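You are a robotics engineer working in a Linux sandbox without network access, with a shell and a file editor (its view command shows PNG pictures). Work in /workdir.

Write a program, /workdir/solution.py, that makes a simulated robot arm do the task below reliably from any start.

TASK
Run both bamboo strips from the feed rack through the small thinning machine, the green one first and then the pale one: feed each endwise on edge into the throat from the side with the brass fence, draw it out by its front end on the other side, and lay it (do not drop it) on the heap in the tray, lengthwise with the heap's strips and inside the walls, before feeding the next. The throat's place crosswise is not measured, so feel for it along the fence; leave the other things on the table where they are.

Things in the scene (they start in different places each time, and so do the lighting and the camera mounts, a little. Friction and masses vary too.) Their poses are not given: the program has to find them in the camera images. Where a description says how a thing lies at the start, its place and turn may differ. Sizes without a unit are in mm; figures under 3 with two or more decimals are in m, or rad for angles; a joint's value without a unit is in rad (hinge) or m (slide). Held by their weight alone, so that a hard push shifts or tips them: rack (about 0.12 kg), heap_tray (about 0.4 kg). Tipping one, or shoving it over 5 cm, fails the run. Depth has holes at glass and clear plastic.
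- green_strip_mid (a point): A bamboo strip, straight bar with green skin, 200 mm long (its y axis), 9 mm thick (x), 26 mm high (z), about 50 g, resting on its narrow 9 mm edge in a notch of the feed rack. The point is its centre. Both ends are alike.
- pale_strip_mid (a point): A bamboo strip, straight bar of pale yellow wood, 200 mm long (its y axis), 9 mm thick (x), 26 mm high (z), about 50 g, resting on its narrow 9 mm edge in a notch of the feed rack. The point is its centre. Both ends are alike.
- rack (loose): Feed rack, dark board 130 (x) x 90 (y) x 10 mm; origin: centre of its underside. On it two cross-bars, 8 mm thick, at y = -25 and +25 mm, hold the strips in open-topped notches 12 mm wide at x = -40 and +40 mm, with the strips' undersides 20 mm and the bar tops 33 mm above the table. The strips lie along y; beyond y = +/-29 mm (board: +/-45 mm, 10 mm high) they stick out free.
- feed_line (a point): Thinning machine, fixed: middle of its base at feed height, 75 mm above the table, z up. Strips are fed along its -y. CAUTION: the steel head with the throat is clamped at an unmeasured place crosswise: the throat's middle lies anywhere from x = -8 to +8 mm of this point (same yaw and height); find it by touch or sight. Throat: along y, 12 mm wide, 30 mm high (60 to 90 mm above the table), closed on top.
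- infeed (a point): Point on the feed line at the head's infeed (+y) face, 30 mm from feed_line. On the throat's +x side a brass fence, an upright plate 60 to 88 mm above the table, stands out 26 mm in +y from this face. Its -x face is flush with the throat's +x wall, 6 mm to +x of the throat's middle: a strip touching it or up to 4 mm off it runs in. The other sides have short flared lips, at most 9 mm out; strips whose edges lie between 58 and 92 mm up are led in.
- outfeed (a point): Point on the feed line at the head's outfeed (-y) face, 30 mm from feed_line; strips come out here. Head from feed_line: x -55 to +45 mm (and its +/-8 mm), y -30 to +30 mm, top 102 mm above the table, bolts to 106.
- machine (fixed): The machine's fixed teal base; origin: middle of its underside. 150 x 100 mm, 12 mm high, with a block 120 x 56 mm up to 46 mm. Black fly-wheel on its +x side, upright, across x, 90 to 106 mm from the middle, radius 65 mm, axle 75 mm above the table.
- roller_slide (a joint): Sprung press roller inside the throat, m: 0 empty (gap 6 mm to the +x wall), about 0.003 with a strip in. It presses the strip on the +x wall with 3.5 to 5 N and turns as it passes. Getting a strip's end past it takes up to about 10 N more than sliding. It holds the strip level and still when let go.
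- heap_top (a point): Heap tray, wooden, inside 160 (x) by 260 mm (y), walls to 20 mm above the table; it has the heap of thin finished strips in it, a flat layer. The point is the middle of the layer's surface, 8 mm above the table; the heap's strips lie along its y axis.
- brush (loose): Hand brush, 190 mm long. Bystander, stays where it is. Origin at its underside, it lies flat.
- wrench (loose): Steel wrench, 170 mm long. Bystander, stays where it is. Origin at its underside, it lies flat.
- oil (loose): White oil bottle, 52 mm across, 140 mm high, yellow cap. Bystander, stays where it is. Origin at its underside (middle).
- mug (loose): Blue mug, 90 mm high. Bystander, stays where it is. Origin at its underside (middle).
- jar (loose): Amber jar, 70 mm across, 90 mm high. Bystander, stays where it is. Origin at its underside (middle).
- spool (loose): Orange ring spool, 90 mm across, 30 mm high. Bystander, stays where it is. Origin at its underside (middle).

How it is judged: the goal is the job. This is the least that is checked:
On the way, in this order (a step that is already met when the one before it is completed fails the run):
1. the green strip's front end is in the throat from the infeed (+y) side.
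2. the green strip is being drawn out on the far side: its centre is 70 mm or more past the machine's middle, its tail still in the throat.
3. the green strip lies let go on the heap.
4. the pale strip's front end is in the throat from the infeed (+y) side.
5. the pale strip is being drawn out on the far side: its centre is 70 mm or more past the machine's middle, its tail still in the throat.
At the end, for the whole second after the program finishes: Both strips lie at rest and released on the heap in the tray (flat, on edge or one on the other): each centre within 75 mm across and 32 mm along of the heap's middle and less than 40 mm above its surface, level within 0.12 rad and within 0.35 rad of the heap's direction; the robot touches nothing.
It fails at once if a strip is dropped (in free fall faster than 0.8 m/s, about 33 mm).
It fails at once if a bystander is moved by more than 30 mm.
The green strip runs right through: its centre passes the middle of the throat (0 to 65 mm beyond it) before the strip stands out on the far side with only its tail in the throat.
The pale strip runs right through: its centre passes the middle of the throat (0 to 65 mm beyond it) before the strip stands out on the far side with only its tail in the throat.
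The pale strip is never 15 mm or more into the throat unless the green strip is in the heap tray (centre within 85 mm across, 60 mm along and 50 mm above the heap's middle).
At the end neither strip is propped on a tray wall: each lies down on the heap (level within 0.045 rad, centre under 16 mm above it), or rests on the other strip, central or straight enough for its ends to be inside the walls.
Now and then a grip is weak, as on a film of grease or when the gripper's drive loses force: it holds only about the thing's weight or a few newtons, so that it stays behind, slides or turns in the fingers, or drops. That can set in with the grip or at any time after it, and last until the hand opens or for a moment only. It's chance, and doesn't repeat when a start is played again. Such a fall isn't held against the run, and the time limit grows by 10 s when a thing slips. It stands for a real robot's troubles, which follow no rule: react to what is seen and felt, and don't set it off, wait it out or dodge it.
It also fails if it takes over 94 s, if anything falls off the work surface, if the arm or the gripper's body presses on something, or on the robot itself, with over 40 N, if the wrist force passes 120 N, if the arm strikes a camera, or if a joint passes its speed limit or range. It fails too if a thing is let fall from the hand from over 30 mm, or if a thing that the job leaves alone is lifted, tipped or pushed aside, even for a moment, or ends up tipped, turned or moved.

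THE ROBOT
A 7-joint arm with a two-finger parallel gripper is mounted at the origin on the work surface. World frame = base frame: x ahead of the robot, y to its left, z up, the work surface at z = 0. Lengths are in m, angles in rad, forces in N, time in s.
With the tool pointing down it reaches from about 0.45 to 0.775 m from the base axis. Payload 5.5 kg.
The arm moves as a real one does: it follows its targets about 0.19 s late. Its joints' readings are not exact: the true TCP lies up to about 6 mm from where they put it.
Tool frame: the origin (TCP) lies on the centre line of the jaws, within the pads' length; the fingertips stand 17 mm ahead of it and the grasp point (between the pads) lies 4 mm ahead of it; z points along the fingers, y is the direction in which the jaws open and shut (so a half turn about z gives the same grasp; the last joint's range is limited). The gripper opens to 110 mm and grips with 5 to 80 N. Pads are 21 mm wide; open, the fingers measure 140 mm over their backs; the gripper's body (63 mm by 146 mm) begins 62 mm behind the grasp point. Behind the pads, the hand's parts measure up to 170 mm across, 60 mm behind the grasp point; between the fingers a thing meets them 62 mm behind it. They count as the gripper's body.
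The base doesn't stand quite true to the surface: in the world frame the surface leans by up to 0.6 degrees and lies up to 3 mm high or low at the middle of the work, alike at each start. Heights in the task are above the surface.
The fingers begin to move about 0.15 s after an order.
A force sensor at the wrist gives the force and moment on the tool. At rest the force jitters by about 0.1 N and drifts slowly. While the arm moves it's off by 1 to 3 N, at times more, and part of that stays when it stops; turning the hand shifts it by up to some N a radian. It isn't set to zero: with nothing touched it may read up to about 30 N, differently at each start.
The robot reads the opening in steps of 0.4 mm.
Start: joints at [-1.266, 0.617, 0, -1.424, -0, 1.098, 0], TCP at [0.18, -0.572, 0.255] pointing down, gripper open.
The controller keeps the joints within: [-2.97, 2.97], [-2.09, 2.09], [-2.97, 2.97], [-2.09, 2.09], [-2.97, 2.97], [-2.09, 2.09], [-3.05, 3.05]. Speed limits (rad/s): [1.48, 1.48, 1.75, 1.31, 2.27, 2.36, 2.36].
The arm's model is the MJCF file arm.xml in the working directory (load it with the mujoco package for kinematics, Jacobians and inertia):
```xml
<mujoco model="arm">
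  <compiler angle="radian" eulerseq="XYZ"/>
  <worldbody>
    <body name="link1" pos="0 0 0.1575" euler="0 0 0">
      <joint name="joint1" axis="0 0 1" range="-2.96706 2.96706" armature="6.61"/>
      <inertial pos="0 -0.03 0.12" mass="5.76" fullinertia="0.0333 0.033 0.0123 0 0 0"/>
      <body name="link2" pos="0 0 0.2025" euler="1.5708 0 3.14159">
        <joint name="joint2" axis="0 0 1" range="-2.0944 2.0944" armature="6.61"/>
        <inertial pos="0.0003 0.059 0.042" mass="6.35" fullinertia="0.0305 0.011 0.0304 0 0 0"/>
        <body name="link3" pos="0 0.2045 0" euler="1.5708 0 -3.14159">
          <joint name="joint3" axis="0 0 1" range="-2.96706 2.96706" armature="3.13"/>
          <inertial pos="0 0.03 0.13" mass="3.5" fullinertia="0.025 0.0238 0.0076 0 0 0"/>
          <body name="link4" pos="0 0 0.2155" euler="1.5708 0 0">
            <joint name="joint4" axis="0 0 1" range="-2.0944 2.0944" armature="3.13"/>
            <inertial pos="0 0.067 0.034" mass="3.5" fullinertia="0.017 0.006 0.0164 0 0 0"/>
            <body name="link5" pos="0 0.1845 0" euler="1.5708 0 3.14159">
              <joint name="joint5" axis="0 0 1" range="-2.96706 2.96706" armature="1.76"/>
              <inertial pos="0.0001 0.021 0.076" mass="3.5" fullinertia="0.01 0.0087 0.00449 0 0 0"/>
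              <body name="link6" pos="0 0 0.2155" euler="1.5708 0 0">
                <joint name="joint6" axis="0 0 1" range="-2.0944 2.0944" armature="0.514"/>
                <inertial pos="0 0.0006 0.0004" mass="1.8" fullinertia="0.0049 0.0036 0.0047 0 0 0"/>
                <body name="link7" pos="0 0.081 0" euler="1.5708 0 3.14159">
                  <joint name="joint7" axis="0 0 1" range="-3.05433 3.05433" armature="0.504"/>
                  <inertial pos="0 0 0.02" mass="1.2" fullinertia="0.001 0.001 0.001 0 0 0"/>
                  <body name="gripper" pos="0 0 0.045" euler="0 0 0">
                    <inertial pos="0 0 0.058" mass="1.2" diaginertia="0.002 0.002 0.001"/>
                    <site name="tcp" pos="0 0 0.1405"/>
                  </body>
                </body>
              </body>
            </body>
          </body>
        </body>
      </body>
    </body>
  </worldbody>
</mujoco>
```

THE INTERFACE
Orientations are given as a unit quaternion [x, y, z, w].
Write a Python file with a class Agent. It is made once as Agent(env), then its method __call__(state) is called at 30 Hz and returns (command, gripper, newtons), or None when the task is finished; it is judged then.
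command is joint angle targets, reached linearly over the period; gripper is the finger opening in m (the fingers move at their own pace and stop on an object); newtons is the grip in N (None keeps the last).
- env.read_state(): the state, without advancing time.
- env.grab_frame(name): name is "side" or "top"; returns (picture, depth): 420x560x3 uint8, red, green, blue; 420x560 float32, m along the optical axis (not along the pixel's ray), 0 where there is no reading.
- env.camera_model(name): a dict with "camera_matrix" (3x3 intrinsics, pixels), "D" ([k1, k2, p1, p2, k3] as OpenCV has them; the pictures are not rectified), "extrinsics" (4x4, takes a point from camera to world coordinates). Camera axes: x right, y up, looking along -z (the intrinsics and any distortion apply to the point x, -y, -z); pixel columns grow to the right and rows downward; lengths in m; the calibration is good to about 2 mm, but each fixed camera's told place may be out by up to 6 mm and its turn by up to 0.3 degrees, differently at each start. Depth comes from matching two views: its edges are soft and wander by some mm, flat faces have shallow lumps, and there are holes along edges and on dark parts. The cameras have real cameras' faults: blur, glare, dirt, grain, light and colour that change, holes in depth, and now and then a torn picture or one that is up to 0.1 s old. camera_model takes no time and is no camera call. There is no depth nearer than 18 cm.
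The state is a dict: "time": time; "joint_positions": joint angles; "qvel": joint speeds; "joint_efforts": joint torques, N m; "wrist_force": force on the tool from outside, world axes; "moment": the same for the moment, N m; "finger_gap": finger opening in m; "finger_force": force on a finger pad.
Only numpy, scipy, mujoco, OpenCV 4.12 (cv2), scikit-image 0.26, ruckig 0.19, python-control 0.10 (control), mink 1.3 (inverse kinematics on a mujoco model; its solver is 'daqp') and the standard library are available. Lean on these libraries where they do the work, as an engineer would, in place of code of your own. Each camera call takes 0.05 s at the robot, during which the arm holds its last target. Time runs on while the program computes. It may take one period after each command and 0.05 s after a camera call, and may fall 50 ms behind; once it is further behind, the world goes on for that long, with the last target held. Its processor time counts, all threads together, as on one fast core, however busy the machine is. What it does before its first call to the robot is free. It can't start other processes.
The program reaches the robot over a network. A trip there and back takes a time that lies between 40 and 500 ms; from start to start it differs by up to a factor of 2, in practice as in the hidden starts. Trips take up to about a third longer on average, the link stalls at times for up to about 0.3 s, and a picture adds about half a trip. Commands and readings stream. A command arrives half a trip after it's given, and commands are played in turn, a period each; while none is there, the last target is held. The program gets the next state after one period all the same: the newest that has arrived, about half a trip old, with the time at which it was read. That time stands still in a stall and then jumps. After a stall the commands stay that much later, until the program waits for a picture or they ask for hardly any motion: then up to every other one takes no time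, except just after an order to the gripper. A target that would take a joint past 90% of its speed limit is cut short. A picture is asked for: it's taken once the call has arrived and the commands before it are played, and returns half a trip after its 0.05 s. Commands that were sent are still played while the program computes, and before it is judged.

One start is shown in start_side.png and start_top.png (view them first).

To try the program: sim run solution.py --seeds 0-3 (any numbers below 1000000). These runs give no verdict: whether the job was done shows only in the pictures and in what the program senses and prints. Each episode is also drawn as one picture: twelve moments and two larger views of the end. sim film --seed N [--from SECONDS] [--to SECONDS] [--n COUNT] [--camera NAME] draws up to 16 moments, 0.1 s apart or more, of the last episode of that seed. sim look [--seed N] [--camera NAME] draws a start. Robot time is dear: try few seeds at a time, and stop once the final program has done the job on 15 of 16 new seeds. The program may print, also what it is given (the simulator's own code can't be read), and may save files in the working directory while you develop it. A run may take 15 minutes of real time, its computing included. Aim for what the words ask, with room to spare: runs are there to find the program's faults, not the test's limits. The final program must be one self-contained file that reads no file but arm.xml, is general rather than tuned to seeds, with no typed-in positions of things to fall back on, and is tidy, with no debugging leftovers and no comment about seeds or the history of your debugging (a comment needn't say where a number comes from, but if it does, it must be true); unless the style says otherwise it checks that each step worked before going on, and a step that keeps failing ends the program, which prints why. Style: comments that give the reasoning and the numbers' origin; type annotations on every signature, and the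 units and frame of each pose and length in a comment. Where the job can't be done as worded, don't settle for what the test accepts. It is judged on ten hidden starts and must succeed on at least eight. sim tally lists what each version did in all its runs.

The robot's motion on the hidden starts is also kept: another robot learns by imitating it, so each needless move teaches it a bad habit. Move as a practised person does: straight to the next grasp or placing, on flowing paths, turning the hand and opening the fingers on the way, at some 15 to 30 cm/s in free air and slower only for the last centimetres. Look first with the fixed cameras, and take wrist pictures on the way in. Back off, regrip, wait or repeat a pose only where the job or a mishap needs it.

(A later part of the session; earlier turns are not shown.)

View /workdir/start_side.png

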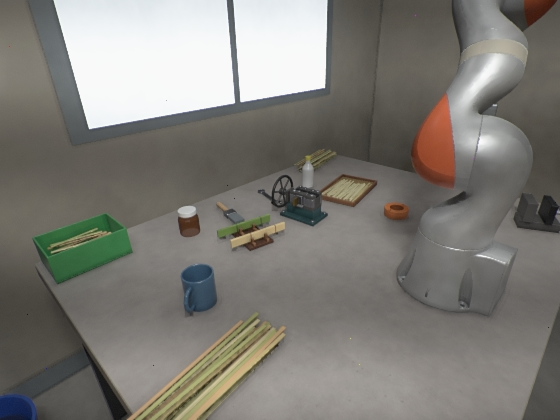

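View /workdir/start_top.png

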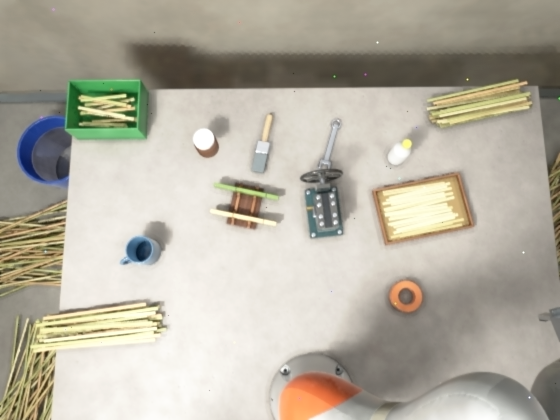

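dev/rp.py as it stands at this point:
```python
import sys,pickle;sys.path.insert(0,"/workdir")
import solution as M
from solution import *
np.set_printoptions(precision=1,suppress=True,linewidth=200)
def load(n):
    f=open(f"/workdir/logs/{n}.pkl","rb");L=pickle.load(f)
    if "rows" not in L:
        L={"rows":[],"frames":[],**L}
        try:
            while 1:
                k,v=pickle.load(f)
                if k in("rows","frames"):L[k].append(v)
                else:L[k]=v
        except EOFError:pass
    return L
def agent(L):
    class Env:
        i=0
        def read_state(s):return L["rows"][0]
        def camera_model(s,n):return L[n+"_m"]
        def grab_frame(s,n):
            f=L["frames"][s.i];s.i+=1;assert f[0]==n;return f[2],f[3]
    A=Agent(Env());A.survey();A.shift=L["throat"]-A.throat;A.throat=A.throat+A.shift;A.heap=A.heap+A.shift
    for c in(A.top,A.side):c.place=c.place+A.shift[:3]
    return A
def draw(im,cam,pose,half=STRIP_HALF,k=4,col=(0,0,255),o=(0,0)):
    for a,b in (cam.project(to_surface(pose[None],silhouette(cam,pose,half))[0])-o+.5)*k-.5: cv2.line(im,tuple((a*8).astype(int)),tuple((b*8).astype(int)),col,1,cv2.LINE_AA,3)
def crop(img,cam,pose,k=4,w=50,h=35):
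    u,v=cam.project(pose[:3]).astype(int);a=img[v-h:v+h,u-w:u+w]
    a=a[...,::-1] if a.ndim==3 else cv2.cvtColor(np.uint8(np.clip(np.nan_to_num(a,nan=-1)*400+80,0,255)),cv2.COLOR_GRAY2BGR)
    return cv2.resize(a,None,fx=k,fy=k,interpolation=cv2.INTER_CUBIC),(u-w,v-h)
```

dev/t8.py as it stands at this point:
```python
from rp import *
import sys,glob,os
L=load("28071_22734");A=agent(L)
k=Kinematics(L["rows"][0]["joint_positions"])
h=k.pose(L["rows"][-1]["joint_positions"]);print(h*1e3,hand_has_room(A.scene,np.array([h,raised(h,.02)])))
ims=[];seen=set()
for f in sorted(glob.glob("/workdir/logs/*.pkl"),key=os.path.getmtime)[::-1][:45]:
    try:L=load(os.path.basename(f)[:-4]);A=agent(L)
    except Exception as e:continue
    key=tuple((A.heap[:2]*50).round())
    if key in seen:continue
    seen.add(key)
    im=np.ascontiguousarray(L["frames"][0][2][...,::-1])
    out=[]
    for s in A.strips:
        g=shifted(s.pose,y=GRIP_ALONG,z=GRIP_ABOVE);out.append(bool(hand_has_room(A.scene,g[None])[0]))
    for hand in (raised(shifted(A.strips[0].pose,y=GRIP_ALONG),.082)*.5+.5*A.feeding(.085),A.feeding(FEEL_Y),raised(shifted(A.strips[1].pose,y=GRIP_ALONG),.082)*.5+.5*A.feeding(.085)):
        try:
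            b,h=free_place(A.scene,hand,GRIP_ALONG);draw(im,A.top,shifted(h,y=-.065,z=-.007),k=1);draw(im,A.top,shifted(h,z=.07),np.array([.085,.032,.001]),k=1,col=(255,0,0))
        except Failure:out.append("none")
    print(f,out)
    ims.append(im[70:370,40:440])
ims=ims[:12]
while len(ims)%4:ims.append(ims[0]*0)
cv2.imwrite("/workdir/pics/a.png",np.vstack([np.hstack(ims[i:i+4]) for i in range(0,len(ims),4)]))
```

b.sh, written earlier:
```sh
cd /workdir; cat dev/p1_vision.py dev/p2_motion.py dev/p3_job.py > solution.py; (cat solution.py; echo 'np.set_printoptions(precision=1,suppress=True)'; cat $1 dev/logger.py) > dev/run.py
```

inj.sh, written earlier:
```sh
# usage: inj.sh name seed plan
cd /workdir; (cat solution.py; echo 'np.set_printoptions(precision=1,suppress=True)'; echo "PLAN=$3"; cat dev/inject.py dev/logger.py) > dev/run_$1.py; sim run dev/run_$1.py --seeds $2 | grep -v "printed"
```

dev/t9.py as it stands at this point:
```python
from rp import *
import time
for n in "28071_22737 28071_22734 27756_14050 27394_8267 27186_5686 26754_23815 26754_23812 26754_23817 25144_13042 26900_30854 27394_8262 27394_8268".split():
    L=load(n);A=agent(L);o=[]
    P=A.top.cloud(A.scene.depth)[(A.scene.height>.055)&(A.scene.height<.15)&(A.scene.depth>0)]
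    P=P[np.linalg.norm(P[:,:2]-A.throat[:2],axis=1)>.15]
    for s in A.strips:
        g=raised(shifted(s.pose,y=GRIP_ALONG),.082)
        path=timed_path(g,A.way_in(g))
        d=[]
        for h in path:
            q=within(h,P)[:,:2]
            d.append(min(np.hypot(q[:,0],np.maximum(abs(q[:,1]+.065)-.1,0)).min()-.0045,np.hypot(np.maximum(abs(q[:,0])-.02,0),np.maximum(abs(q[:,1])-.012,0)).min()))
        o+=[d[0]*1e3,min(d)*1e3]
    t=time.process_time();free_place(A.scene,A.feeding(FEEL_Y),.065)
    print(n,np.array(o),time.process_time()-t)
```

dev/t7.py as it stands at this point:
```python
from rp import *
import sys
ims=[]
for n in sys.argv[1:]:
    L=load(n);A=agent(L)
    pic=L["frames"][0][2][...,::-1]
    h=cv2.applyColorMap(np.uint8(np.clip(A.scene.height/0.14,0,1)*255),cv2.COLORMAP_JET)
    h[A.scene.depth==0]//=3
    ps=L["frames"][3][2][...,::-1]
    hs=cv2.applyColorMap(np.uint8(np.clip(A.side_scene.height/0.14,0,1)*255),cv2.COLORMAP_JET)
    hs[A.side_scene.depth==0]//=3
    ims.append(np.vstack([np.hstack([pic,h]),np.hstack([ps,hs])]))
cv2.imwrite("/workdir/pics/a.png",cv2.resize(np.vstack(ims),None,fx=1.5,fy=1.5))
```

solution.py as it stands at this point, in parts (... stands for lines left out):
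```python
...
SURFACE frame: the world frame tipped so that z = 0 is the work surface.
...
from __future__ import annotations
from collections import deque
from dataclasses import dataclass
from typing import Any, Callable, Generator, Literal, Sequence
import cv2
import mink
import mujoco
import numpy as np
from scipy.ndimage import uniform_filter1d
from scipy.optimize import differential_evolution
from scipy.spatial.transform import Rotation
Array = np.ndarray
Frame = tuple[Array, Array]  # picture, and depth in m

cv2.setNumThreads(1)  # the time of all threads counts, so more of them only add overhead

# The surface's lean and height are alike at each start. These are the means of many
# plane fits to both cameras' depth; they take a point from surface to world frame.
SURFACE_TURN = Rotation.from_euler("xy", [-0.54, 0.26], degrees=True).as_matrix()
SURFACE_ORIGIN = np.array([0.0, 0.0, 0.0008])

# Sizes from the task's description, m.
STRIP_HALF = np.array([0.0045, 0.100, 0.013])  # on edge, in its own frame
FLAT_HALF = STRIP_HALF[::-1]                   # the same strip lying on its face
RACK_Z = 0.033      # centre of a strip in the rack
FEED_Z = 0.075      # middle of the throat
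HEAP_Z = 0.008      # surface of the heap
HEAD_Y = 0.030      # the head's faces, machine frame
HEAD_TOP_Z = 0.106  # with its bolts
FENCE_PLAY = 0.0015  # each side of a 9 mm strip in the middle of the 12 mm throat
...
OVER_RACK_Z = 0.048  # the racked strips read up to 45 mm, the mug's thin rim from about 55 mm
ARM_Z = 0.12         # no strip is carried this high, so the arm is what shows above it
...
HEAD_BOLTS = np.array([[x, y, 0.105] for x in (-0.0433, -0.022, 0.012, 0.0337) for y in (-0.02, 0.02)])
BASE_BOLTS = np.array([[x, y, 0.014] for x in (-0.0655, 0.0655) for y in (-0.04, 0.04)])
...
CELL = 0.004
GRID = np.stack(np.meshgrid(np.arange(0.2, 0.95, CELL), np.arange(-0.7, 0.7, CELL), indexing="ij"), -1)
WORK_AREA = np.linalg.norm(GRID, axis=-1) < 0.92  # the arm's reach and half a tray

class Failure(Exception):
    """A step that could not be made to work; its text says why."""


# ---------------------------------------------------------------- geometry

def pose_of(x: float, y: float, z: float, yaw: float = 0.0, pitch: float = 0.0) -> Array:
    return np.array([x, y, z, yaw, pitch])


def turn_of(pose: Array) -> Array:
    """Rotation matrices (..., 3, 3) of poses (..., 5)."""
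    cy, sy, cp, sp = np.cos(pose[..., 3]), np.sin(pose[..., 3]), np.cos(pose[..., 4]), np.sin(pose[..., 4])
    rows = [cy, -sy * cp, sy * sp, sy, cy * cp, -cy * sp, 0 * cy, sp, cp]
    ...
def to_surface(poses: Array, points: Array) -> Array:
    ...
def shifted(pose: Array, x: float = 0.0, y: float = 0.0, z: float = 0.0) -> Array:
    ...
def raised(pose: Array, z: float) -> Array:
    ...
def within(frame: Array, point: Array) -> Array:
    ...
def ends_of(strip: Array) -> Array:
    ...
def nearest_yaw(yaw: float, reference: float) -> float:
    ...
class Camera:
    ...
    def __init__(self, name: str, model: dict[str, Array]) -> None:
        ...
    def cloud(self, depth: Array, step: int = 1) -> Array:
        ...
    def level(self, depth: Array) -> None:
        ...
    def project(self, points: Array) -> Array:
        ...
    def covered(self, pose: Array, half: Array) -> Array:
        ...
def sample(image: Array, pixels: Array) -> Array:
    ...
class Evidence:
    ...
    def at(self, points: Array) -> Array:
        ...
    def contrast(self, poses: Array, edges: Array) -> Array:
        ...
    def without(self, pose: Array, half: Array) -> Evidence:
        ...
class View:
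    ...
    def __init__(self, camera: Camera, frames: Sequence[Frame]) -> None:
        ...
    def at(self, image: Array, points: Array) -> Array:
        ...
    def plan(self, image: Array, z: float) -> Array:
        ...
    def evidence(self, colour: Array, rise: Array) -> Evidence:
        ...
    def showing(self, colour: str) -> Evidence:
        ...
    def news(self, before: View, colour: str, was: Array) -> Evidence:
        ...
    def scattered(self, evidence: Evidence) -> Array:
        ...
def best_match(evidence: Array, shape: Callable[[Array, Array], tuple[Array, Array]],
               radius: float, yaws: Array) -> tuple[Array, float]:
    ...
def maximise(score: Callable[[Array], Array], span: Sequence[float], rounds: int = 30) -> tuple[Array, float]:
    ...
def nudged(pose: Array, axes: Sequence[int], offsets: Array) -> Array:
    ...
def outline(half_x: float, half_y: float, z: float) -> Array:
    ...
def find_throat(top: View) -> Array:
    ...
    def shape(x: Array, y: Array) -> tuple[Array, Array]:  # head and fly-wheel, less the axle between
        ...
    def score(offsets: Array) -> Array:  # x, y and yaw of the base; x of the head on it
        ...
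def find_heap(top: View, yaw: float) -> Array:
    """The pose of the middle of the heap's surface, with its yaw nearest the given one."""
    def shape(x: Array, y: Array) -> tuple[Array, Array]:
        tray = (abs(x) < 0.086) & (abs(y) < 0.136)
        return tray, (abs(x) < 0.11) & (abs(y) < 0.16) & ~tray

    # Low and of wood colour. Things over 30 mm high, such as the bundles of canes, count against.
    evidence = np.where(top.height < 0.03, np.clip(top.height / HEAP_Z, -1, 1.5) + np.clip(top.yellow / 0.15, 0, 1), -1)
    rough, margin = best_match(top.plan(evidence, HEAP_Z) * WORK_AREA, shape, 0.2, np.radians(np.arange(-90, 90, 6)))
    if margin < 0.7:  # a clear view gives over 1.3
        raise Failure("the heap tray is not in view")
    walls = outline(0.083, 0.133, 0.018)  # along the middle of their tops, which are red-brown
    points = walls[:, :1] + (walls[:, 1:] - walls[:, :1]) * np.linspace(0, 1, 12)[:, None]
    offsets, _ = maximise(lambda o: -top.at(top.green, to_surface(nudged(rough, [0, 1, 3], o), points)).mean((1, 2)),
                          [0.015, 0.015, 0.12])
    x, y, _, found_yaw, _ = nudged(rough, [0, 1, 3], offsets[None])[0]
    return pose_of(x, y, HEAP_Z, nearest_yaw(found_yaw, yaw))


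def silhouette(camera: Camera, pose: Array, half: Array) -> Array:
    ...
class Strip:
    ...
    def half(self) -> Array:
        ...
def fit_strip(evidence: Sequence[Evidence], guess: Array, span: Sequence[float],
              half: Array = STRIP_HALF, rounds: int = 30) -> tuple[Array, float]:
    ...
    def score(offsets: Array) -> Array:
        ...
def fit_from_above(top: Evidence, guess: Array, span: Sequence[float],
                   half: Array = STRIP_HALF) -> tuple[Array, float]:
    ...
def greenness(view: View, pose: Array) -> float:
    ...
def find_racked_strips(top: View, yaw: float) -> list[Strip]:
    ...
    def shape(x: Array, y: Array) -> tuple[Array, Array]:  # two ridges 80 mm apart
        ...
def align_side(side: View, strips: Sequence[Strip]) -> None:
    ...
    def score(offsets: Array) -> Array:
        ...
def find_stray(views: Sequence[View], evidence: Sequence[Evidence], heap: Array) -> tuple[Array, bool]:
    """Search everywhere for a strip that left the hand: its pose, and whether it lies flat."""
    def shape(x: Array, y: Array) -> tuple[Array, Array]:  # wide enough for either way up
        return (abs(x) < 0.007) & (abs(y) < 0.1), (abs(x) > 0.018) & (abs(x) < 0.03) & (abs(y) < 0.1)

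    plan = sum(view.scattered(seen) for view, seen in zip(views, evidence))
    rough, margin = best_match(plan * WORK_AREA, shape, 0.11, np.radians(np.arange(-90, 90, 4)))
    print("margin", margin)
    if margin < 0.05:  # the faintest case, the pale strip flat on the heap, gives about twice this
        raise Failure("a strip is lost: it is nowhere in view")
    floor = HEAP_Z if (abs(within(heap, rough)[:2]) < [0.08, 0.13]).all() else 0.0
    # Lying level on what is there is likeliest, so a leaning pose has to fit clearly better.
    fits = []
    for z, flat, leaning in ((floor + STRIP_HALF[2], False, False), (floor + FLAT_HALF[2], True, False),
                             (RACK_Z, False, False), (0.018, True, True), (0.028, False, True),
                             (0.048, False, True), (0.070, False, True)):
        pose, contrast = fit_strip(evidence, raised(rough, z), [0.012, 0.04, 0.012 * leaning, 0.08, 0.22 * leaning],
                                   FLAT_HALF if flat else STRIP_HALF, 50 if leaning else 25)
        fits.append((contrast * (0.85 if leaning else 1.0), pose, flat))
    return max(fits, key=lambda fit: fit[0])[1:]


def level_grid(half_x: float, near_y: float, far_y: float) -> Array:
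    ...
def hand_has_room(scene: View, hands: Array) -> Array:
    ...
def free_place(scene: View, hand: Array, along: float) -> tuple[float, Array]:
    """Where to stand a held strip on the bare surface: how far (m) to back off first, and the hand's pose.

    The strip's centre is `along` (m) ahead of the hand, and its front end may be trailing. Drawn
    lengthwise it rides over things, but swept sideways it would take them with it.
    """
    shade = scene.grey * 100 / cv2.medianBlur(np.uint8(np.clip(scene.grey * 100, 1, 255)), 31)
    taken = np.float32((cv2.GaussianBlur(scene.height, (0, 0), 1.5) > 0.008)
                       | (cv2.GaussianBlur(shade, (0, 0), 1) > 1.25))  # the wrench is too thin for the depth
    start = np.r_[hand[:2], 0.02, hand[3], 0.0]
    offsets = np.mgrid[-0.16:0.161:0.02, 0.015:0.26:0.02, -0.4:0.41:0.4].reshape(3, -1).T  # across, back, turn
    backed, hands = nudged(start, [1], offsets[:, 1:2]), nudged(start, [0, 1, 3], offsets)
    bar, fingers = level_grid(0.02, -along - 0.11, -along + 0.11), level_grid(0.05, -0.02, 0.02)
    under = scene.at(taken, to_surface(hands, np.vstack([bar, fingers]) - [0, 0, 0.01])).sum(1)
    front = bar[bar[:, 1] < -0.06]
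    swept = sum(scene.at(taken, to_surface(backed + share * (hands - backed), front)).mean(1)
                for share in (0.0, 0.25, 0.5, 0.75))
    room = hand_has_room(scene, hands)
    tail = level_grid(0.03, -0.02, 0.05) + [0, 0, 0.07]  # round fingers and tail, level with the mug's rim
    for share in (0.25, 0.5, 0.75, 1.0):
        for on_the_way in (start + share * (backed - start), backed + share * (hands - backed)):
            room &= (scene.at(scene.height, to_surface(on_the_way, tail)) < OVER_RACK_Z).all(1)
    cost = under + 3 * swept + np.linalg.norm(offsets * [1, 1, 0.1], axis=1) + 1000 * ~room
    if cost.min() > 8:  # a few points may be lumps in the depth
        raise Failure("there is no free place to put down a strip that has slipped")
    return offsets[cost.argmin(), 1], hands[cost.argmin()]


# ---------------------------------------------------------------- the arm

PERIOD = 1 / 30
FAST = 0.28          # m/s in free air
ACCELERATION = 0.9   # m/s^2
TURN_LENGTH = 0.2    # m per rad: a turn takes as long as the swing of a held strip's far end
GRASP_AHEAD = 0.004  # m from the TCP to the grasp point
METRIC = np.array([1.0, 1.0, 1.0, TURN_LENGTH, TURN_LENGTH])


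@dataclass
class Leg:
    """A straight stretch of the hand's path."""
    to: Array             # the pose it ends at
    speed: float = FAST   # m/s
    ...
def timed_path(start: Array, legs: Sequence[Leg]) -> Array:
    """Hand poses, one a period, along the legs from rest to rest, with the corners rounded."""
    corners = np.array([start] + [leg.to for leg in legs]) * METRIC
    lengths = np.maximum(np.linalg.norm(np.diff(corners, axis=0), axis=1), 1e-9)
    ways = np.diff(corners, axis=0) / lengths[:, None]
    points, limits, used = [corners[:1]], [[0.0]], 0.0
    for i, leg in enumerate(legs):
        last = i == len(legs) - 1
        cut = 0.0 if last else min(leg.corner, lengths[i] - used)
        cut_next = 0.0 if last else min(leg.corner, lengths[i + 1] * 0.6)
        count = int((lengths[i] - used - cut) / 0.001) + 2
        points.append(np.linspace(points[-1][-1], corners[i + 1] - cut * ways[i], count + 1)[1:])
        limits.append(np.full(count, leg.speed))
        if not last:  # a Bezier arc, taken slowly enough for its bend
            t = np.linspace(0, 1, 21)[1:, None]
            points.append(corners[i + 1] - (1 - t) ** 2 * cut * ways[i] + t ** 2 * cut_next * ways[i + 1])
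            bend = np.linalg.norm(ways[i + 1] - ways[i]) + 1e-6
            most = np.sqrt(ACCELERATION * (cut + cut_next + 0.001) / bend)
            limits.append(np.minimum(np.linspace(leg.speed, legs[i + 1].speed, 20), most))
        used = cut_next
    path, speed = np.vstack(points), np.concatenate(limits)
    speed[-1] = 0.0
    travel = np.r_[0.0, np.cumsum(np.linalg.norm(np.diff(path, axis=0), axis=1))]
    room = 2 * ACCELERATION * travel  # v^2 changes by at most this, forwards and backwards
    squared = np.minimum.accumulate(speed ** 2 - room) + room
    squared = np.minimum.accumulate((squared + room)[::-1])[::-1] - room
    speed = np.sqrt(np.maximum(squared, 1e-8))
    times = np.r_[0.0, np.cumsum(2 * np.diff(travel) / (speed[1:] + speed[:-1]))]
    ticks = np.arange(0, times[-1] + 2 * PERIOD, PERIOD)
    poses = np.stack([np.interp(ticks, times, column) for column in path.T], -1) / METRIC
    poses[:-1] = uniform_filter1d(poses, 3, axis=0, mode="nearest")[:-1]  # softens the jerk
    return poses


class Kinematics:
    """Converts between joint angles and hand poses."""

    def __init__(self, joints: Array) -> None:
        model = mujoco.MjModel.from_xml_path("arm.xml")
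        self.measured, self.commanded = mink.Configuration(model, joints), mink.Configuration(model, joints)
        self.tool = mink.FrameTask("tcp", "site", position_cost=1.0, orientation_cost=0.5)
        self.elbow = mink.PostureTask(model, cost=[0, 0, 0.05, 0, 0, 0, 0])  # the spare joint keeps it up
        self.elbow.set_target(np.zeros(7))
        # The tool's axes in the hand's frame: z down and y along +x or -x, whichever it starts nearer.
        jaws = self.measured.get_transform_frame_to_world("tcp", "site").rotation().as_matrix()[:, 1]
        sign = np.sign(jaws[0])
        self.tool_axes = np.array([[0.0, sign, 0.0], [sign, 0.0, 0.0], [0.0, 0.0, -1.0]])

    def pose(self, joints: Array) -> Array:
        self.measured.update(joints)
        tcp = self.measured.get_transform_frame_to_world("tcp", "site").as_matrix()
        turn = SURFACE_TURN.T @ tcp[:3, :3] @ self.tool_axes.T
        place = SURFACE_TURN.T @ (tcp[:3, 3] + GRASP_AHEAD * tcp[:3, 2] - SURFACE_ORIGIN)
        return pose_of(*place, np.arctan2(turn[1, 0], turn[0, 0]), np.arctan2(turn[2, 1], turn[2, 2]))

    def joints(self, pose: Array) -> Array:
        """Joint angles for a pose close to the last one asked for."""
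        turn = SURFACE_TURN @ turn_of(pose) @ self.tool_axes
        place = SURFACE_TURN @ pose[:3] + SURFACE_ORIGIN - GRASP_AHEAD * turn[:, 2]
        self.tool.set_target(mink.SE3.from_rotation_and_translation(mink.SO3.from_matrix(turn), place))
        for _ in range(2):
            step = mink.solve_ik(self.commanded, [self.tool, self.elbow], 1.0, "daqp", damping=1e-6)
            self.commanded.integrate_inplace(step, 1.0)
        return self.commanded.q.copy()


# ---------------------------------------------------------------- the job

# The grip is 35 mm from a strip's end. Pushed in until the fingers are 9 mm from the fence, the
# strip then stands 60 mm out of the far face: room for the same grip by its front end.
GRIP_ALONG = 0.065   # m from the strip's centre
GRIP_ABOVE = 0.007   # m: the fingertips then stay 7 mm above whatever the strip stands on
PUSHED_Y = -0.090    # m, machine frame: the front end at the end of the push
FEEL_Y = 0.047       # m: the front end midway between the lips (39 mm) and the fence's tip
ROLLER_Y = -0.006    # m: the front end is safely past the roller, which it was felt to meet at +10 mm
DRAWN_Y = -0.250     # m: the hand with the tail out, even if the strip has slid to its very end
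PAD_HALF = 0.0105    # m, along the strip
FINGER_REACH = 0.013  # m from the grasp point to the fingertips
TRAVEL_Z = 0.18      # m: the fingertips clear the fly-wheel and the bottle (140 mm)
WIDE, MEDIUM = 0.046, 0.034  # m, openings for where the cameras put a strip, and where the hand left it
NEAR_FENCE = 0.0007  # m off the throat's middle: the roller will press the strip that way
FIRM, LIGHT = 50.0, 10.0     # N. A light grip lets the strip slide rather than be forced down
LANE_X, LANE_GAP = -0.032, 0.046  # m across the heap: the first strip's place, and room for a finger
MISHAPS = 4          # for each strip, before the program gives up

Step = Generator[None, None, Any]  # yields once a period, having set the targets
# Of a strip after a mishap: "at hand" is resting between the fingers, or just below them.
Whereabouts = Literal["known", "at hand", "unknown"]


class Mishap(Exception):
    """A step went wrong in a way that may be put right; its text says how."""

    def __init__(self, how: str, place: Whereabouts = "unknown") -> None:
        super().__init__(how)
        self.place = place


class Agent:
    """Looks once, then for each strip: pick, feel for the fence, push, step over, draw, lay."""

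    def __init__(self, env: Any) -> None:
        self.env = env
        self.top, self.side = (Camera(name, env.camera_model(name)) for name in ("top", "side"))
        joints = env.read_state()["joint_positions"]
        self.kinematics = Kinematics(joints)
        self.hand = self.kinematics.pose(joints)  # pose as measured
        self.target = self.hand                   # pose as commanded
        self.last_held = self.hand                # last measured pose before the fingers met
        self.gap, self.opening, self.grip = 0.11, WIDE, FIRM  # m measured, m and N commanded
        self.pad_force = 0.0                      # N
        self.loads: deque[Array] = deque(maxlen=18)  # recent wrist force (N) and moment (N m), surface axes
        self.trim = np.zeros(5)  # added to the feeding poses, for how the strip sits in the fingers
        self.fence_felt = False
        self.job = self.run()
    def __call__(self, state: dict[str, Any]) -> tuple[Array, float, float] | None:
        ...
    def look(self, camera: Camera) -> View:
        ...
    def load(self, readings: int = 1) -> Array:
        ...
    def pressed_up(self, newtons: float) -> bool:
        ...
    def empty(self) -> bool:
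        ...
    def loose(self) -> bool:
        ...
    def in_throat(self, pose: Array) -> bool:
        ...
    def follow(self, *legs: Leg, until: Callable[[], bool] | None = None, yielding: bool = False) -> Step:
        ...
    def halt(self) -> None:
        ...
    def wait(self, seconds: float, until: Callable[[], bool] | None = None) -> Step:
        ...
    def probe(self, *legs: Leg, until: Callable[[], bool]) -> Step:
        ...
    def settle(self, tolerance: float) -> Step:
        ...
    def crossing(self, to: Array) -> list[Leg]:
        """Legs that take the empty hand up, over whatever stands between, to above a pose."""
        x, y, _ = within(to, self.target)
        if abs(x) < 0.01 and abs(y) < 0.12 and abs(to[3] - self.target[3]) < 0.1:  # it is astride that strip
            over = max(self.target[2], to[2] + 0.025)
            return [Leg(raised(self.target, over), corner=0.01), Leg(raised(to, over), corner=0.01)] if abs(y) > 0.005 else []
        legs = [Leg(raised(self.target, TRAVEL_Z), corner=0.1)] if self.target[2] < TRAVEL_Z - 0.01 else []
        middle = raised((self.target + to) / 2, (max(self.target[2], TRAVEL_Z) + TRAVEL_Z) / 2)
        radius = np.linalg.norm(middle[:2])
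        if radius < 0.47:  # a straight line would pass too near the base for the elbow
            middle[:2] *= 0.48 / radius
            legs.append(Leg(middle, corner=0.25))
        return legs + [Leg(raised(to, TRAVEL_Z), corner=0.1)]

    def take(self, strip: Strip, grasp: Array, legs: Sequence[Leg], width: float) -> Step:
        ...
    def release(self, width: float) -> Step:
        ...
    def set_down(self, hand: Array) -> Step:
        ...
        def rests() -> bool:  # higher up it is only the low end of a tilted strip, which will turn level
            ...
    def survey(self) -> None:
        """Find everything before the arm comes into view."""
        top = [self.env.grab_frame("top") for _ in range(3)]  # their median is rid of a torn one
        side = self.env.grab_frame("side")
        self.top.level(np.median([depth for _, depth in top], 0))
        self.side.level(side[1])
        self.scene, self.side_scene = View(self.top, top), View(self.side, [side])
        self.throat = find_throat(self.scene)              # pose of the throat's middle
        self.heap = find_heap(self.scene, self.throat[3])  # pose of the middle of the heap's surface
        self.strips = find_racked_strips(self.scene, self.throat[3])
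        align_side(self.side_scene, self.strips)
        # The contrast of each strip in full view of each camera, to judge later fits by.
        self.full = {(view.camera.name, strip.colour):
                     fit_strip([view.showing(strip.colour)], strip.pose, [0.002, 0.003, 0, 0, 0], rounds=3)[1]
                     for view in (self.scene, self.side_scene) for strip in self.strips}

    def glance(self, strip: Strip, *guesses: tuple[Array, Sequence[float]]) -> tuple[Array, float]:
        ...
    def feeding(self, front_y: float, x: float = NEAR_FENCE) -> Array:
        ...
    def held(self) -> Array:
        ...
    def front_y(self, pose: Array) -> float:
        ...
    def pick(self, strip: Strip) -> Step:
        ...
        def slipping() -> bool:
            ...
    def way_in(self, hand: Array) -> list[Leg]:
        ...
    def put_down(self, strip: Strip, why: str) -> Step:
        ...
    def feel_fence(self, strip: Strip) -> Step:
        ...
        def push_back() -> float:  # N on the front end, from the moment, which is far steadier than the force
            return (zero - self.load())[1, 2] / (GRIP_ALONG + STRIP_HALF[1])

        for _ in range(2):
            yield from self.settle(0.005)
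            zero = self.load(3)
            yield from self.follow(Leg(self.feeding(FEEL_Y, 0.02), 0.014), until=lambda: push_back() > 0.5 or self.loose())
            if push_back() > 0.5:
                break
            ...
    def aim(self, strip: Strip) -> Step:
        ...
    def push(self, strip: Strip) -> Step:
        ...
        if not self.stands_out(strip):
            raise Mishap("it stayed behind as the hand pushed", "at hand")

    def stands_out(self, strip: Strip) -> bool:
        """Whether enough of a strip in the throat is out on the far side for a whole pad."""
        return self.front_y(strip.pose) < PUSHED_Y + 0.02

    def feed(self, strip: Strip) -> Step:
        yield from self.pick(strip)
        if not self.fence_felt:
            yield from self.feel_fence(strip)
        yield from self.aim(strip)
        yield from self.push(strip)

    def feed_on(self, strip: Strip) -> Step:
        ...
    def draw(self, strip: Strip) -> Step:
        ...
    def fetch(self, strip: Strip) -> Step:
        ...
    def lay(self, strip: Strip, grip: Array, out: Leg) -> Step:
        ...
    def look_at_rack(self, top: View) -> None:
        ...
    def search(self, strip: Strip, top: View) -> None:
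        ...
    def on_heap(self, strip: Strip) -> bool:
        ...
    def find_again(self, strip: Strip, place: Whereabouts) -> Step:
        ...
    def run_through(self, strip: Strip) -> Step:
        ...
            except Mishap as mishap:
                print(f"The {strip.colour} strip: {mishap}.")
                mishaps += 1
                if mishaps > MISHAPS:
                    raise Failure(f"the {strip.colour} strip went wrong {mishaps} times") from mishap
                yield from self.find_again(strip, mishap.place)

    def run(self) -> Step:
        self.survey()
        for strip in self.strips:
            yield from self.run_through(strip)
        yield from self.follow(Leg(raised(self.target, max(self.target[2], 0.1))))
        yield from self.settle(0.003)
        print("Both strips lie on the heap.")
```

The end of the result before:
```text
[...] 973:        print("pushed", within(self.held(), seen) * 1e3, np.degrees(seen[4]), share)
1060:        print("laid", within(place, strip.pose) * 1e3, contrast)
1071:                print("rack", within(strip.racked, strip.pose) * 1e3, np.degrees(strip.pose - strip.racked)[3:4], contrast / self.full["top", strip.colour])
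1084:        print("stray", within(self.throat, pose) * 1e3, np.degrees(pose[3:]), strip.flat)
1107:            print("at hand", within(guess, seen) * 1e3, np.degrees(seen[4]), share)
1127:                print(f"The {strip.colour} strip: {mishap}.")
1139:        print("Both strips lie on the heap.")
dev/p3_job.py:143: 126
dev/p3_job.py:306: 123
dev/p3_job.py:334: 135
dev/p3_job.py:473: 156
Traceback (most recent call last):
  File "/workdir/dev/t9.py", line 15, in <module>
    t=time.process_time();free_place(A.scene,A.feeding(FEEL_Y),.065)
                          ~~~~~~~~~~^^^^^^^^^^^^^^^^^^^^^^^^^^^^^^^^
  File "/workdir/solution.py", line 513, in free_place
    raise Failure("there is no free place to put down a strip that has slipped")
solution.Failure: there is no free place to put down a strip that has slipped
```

```bash
cd /workdir && cat > dev/t11.py <<'E'
from rp import *
import solution as M,inspect
src=inspect.getsource(M.free_place).replace("    if cost.min() > 8:","    i=np.argsort(cost)[:4];j=np.argsort(cost%1000)[:4];print(np.c_[offsets*1e3,under,swept,cost,hand_has_room(scene,hands)][np.r_[i,j]])\n    if cost.min() > 8:")
exec(src,M.__dict__)
L=load("26754_23817");A=agent(L)
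im=np.ascontiguousarray(L["frames"][0][2][...,::-1]);im=cv2.resize(im,None,fx=3,fy=3)
draw(im,A.top,shifted(A.feeding(FEEL_Y),y=-.065),k=3);cv2.imwrite("/workdir/pics/a.png",im)
M.free_place(A.scene,A.feeding(FEEL_Y),.065)
E
python dev/t11.py
```

View /workdir/pics/a.png

```text
[[ -20.    15.  -400.    35.     0.1   35.4    1. ]
 [ -80.    15.   400.    48.6    0.2   49.2    1. ]
 [-160.    15.  -400.    58.4    1.3   62.3    1. ]
 [ -40.    15.  -400.    67.7    0.3   68.7    1. ]
 [  20.    35.     0.     0.     0.  1000.     0. ]
 [  20.    35.  -400.     0.     0.  1000.1    0. ]
 [ -20.    95.   400.     0.     0.  1000.1    0. ]
 [ -20.   115.   400.     0.     0.  1000.1    0. ]]
Traceback (most recent call last):
  File "/workdir/dev/t11.py", line 8, in <module>
    M.free_place(A.scene,A.feeding(FEEL_Y),.065)
    ~~~~~~~~~~~~^^^^^^^^^^^^^^^^^^^^^^^^^^^^^^^^
  File "<string>", line 26, in free_place
solution.Failure: there is no free place to put down a strip that has slipped
```

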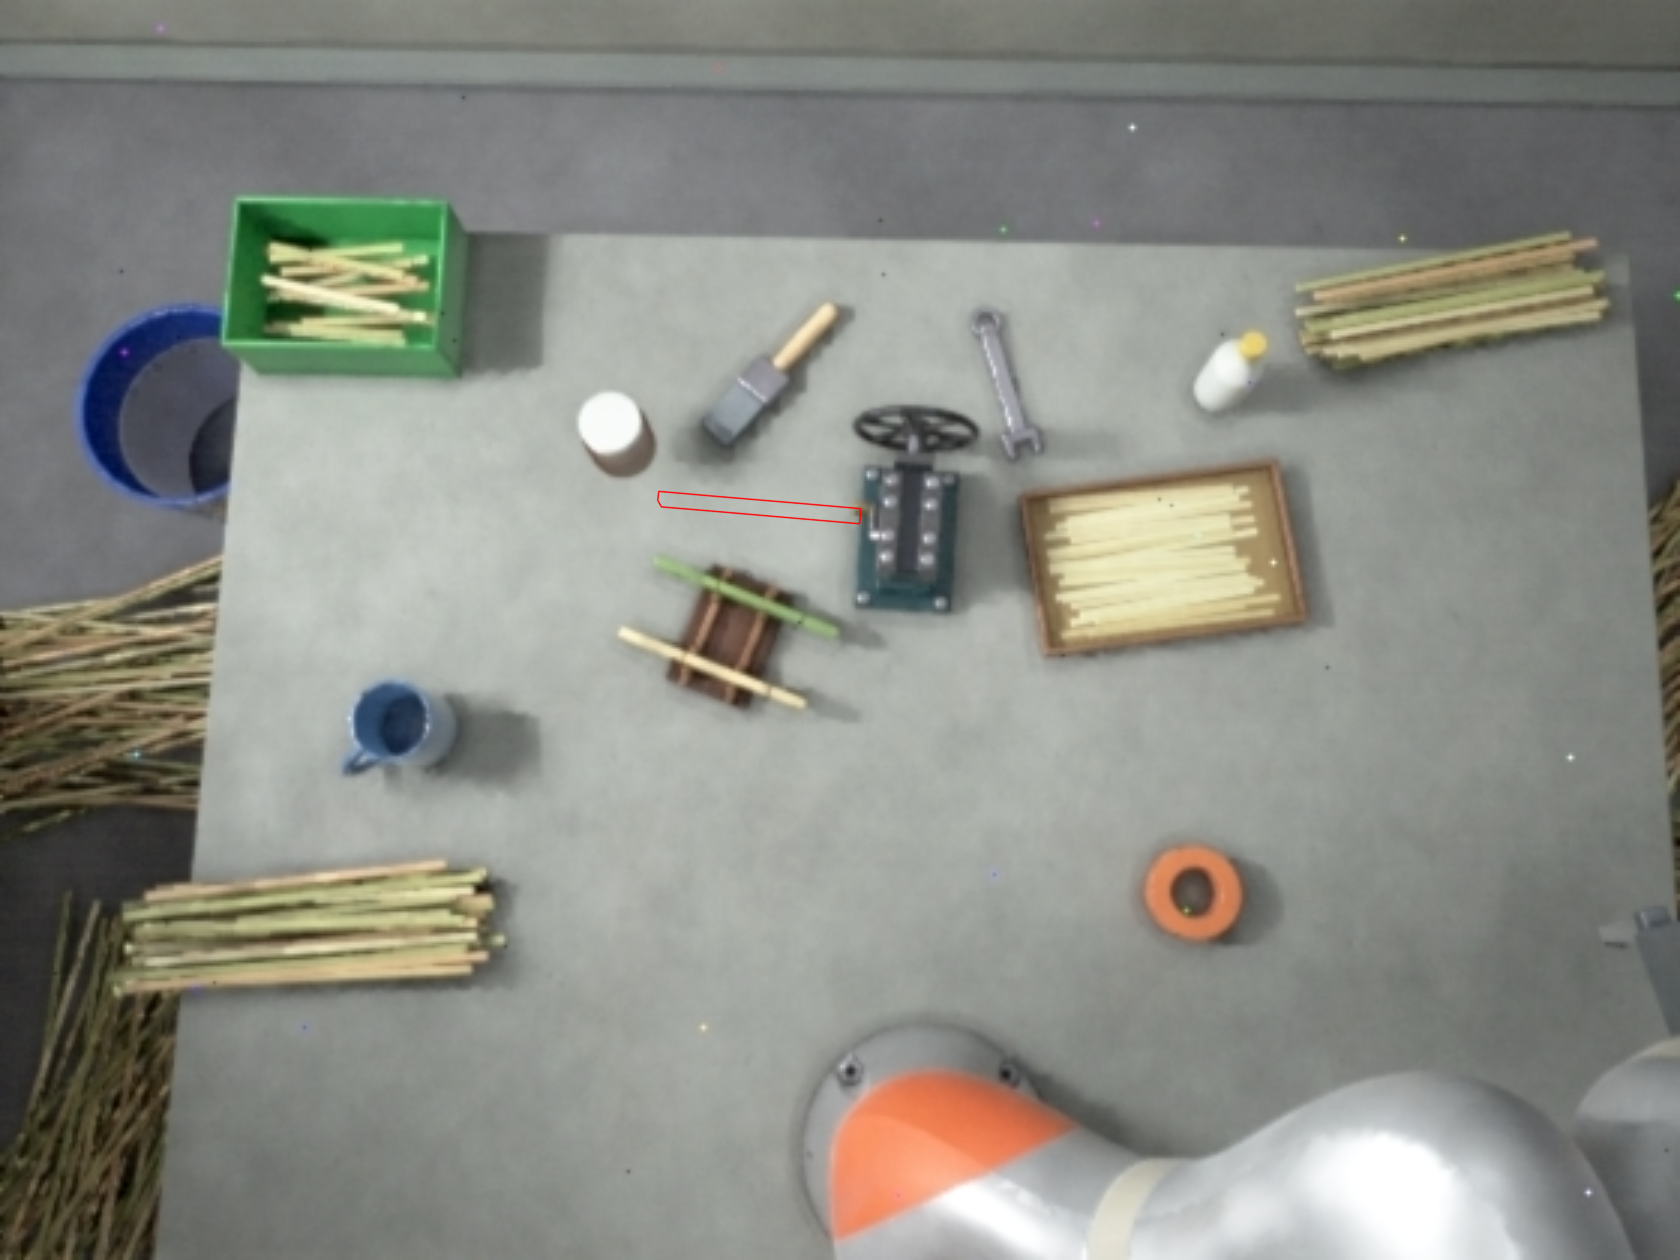

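```bash
cd /workdir && python - <<'E'
import re
p='dev/p1_vision.py';s=open(p).read()
a=s.index("    front = bar[bar[:, 1] < -0.06]");b=s.index("    if cost.min() > 8")
s=s[:a]+'''    front = bar[bar[:, 1] < -0.06]
    tail = level_grid(0.03, -0.02, 0.05) + [0, 0, 0.07]  # round fingers and tail, level with the mug's rim
    tall = np.float32(scene.height > OVER_RACK_Z)
    swept, struck = 0.0, 0.0
    for share in (0.0, 0.25, 0.5, 0.75):
        backing, sideways = backed + share * (start - backed), backed + share * (hands - backed)
        swept += scene.at(taken, to_surface(sideways, front)).mean(1)
        struck += sum(scene.at(tall, to_surface(poses, tail)).mean(1) for poses in (backing, sideways))
    far = np.linalg.norm(offsets * [1, 1, 0.1], axis=1)
    cost = np.where(hand_has_room(scene, hands), under + 3 * swept + 25 * struck + far, np.inf)
'''+s[b:]
s=s.replace('''    print("margin", margin)\n''','')
s=s.replace("# a clear view gives over 1.3","# a clear view gives over 1.1")
s=s.replace("  # the faintest case, the pale strip flat on the heap, gives about twice this","  # low, as the pale strip flat on the heap is faint")
open(p,'w').write(s)
p='dev/p3_job.py';s=open(p).read()
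s=re.sub(r'''\n *(if len\(moments\) == 5: )?print\("(lift|fence|aim|push stopped|pushed|laid|rack|stray|at hand)".*''','',s)
s=s.replace('''            over = max(self.target[2], to[2] + 0.025)
            return [Leg(raised(self.target, over), corner=0.01), Leg(raised(to, over), corner=0.01)] if abs(y) > 0.005 else []
''','''            over = max(self.target[2], to[2] + 0.025)
            return [Leg(raised(pose, over), corner=0.01) for pose in (self.target, to)] if abs(y) > 0.005 else []
''')
s=s.replace('''            yield from self.follow(Leg(self.feeding(FEEL_Y, 0.02), 0.014), until=lambda: push_back() > 0.5 or self.loose())
''','''            yield from self.follow(Leg(self.feeding(FEEL_Y, 0.02), 0.014),
                                   until=lambda: push_back() > 0.5 or self.loose())
''')
open(p,'w').write(s)
E
sh dev/b.sh; python dev/t9.py; python dev/t8.py; grep -n print solution.py; python -m pyflakes solution.py; awk 'length>120{print FNR}' solution.py
```

View /workdir/pics/a.png

```text
28071_22737 [194.  194.  186.7 186.7] 0.05827678799999991
28071_22734 [190.5  99.6 145.8  99. ] 0.058719948000000244
27756_14050 [ 79.7  79.7 120.3 120.3] 0.06284681299999972
27394_8267 [69.2 55.6 87.3 87.3] 0.06147027100000013
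27186_5686 [126.5  97.3  46.9  46.9] 0.06012526900000026
26754_23815 [ 46.7  46.7 113.8 113.8] 0.06011125900000014
26754_23812 [42.2 42.2 37.5 37.5] 0.061271660999999256
26754_23817 [ 95.5  59.5 160.8  50.3] 0.06376080400000106
25144_13042 [43.  43.  42.6 42.6] 0.060552769999999256
26900_30854 [171.4 166.6 139.7 139.7] 0.06117704999999951
27394_8262 [123.7 123.7 145.6 145.6] 0.06364974400000101
27394_8268 [153.1  92.  167.1  94. ] 0.05948206699999936
[347.4 504.9  27.4 654.6   0.1] [False False]
/workdir/logs/28071_22737.pkl [True, True]
/workdir/logs/28071_22734.pkl [True, True]
/workdir/logs/27998_20442.pkl [True, True]
/workdir/logs/27756_14050.pkl [True, True]
/workdir/logs/27394_8267.pkl [True, True]
/workdir/logs/27394_8262.pkl [True, True]
/workdir/logs/27394_8268.pkl [True, True]
/workdir/logs/27186_5686.pkl [True, True]
/workdir/logs/26900_30854.pkl [True, True]
/workdir/logs/26891_30312.pkl [True, True]
/workdir/logs/26754_23815.pkl [True, True]
/workdir/logs/26754_23817.pkl [True, True]
/workdir/logs/26754_23812.pkl [True, True]
/workdir/logs/25144_13042.pkl [True, True]
662:            print(f"Stopped: {failure}.")
1119:                print(f"The {strip.colour} strip: {mishap}.")
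1131:        print("Both strips lie on the heap.")
```

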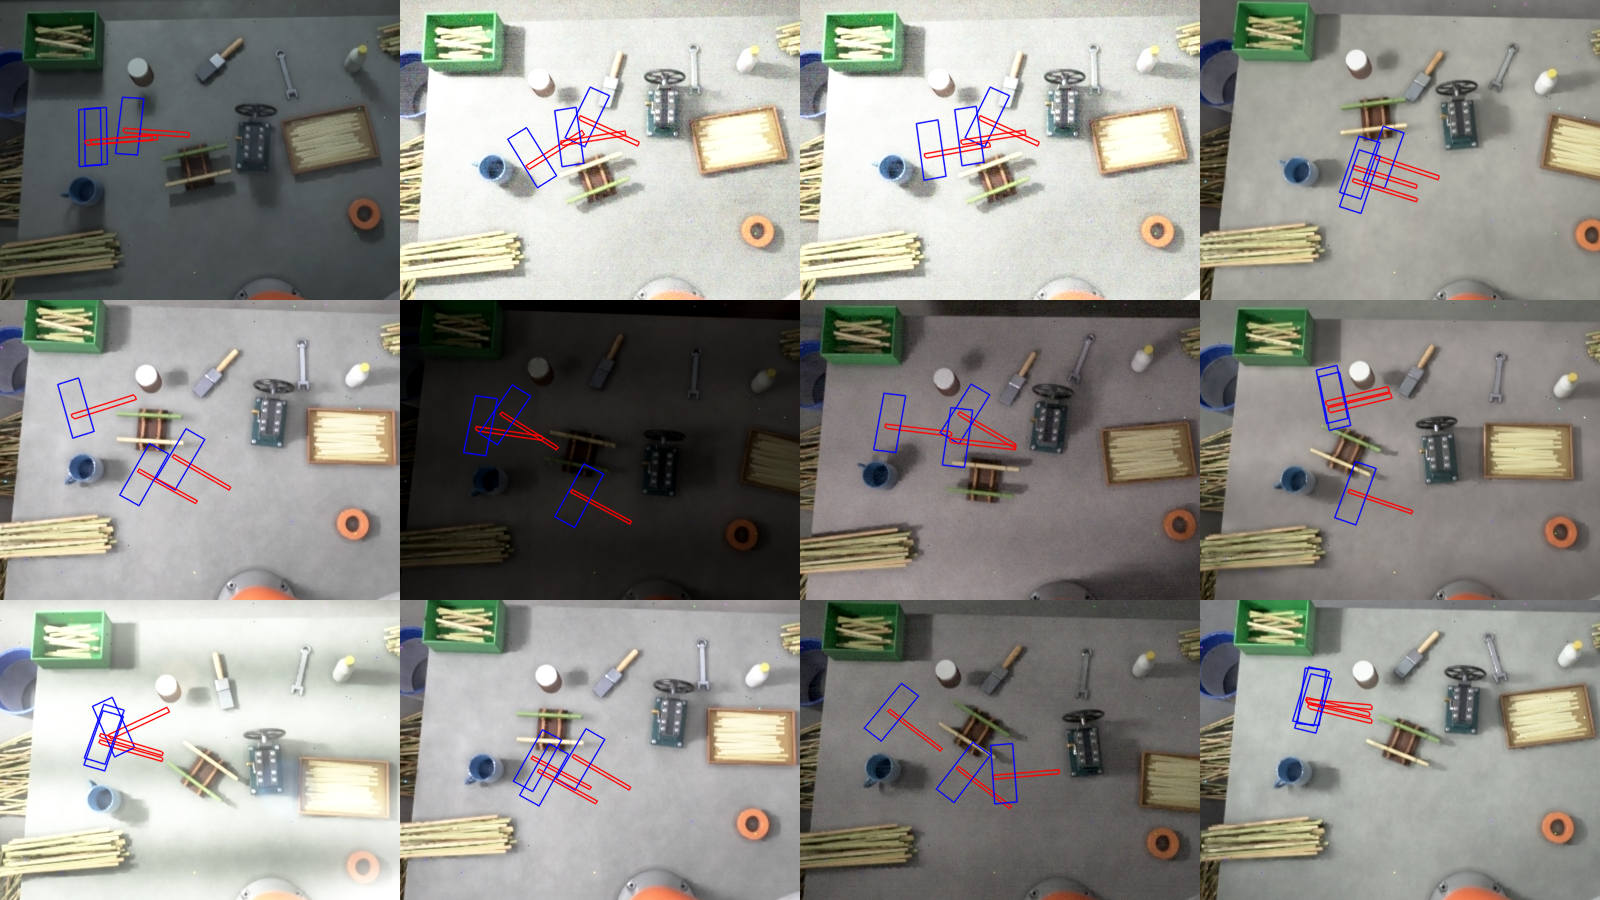

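```bash
cd /workdir && python - <<'E'
p='dev/p3_job.py';s=open(p).read()
s=s.replace('''step over, draw, lay."""

''','''step over, draw, lay."""

    # Set by the survey.
    scene: View       # the first look from the top, before anything has moved
    side_scene: View  # and from the side
    throat: Array     # pose of the throat's middle
    heap: Array       # pose of the middle of the heap's surface
    strips: list[Strip]
    full: dict[tuple[str, str], float]  # by camera and colour: a strip's contrast in full view

''')
s=s.replace('''        self.throat = find_throat(self.scene)              # pose of the throat's middle
        self.heap = find_heap(self.scene, self.throat[3])  # pose of the middle of the heap's surface
''','''        self.throat = find_throat(self.scene)
        self.heap = find_heap(self.scene, self.throat[3])
''')
s=s.replace('''        # The contrast of each strip in full view of each camera, to judge later fits by.
''','')
s=s.replace('''    def feed(self, strip: Strip) -> Step:
''','''    def feed(self, strip: Strip) -> Step:
        """Take a strip from where it stands and push it through."""
''')
s=s.replace('''    def run(self) -> Step:
''','''    def run(self) -> Step:
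        """The whole job, ending with the hand clear of the strips."""
''')
open(p,'w').write(s)
p='dev/p2_motion.py';s=open(p).read()
s=s.replace('''    def pose(self, joints: Array) -> Array:
''','''    def pose(self, joints: Array) -> Array:
        """The hand's pose at these joint angles (rad)."""
''')
s=s.replace('''TURN_LENGTH, TURN_LENGTH])
''','''TURN_LENGTH, TURN_LENGTH])  # puts all of a pose in m
''')
s=s.replace("PERIOD = 1 / 30\n","PERIOD = 1 / 30      # s\n")
open(p,'w').write(s)
p='dev/p1_vision.py';s=open(p).read()
s=s.replace('''pitch: float = 0.0) -> Array:
''','''pitch: float = 0.0) -> Array:
    """A pose from its place (m) and turns (rad)."""
''')
s=s.replace("SURFACE_ORIGIN = np.array([0.0, 0.0, 0.0008])","SURFACE_ORIGIN = np.array([0.0, 0.0, 0.0008])  # m, world frame")
s=s.replace('''# Sizes from the task's description, m.''','''# Sizes from the task's description, m; heights are above the surface.''')
open(p,'w').write(s)
E
sh dev/b.sh; python -m pyflakes solution.py; python dev/t9.py | head -1; sh dev/inj.sh a 9 '[("green","pick/follow",0.9,99,.00897)]'
```

```text
28071_22737 [194.  194.  186.7 186.7] 0.06438251400000006
seed 9: ran (61.91 s, 1.05 s of it while the program computed)
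  peaks (forces smoothed over 0.04 s; joint_speed as a share of its limit): {'wrist_N': 19.39, 'joint_speed': 0.49}
    LOG 28429_24879
      [inject ['green', 'pick/follow', 0.9, 99, 0.00897] at 6.7]
      [force dip 4.8 N at 6.8 in feed/pick/aim/settle]
    The green strip: it turned or slid in the fingers.
      [inject ends 12.3]
      [force dip 11.9 N at 27.5 in feed/pick/aim/settle]
    The green strip: it turned or slid in the fingers.
    Both strips lie on the heap.
seed 9 drawn, picture: /workdir/pics/film_46_9.png
1 run
```

View /workdir/pics/film_46_9.png

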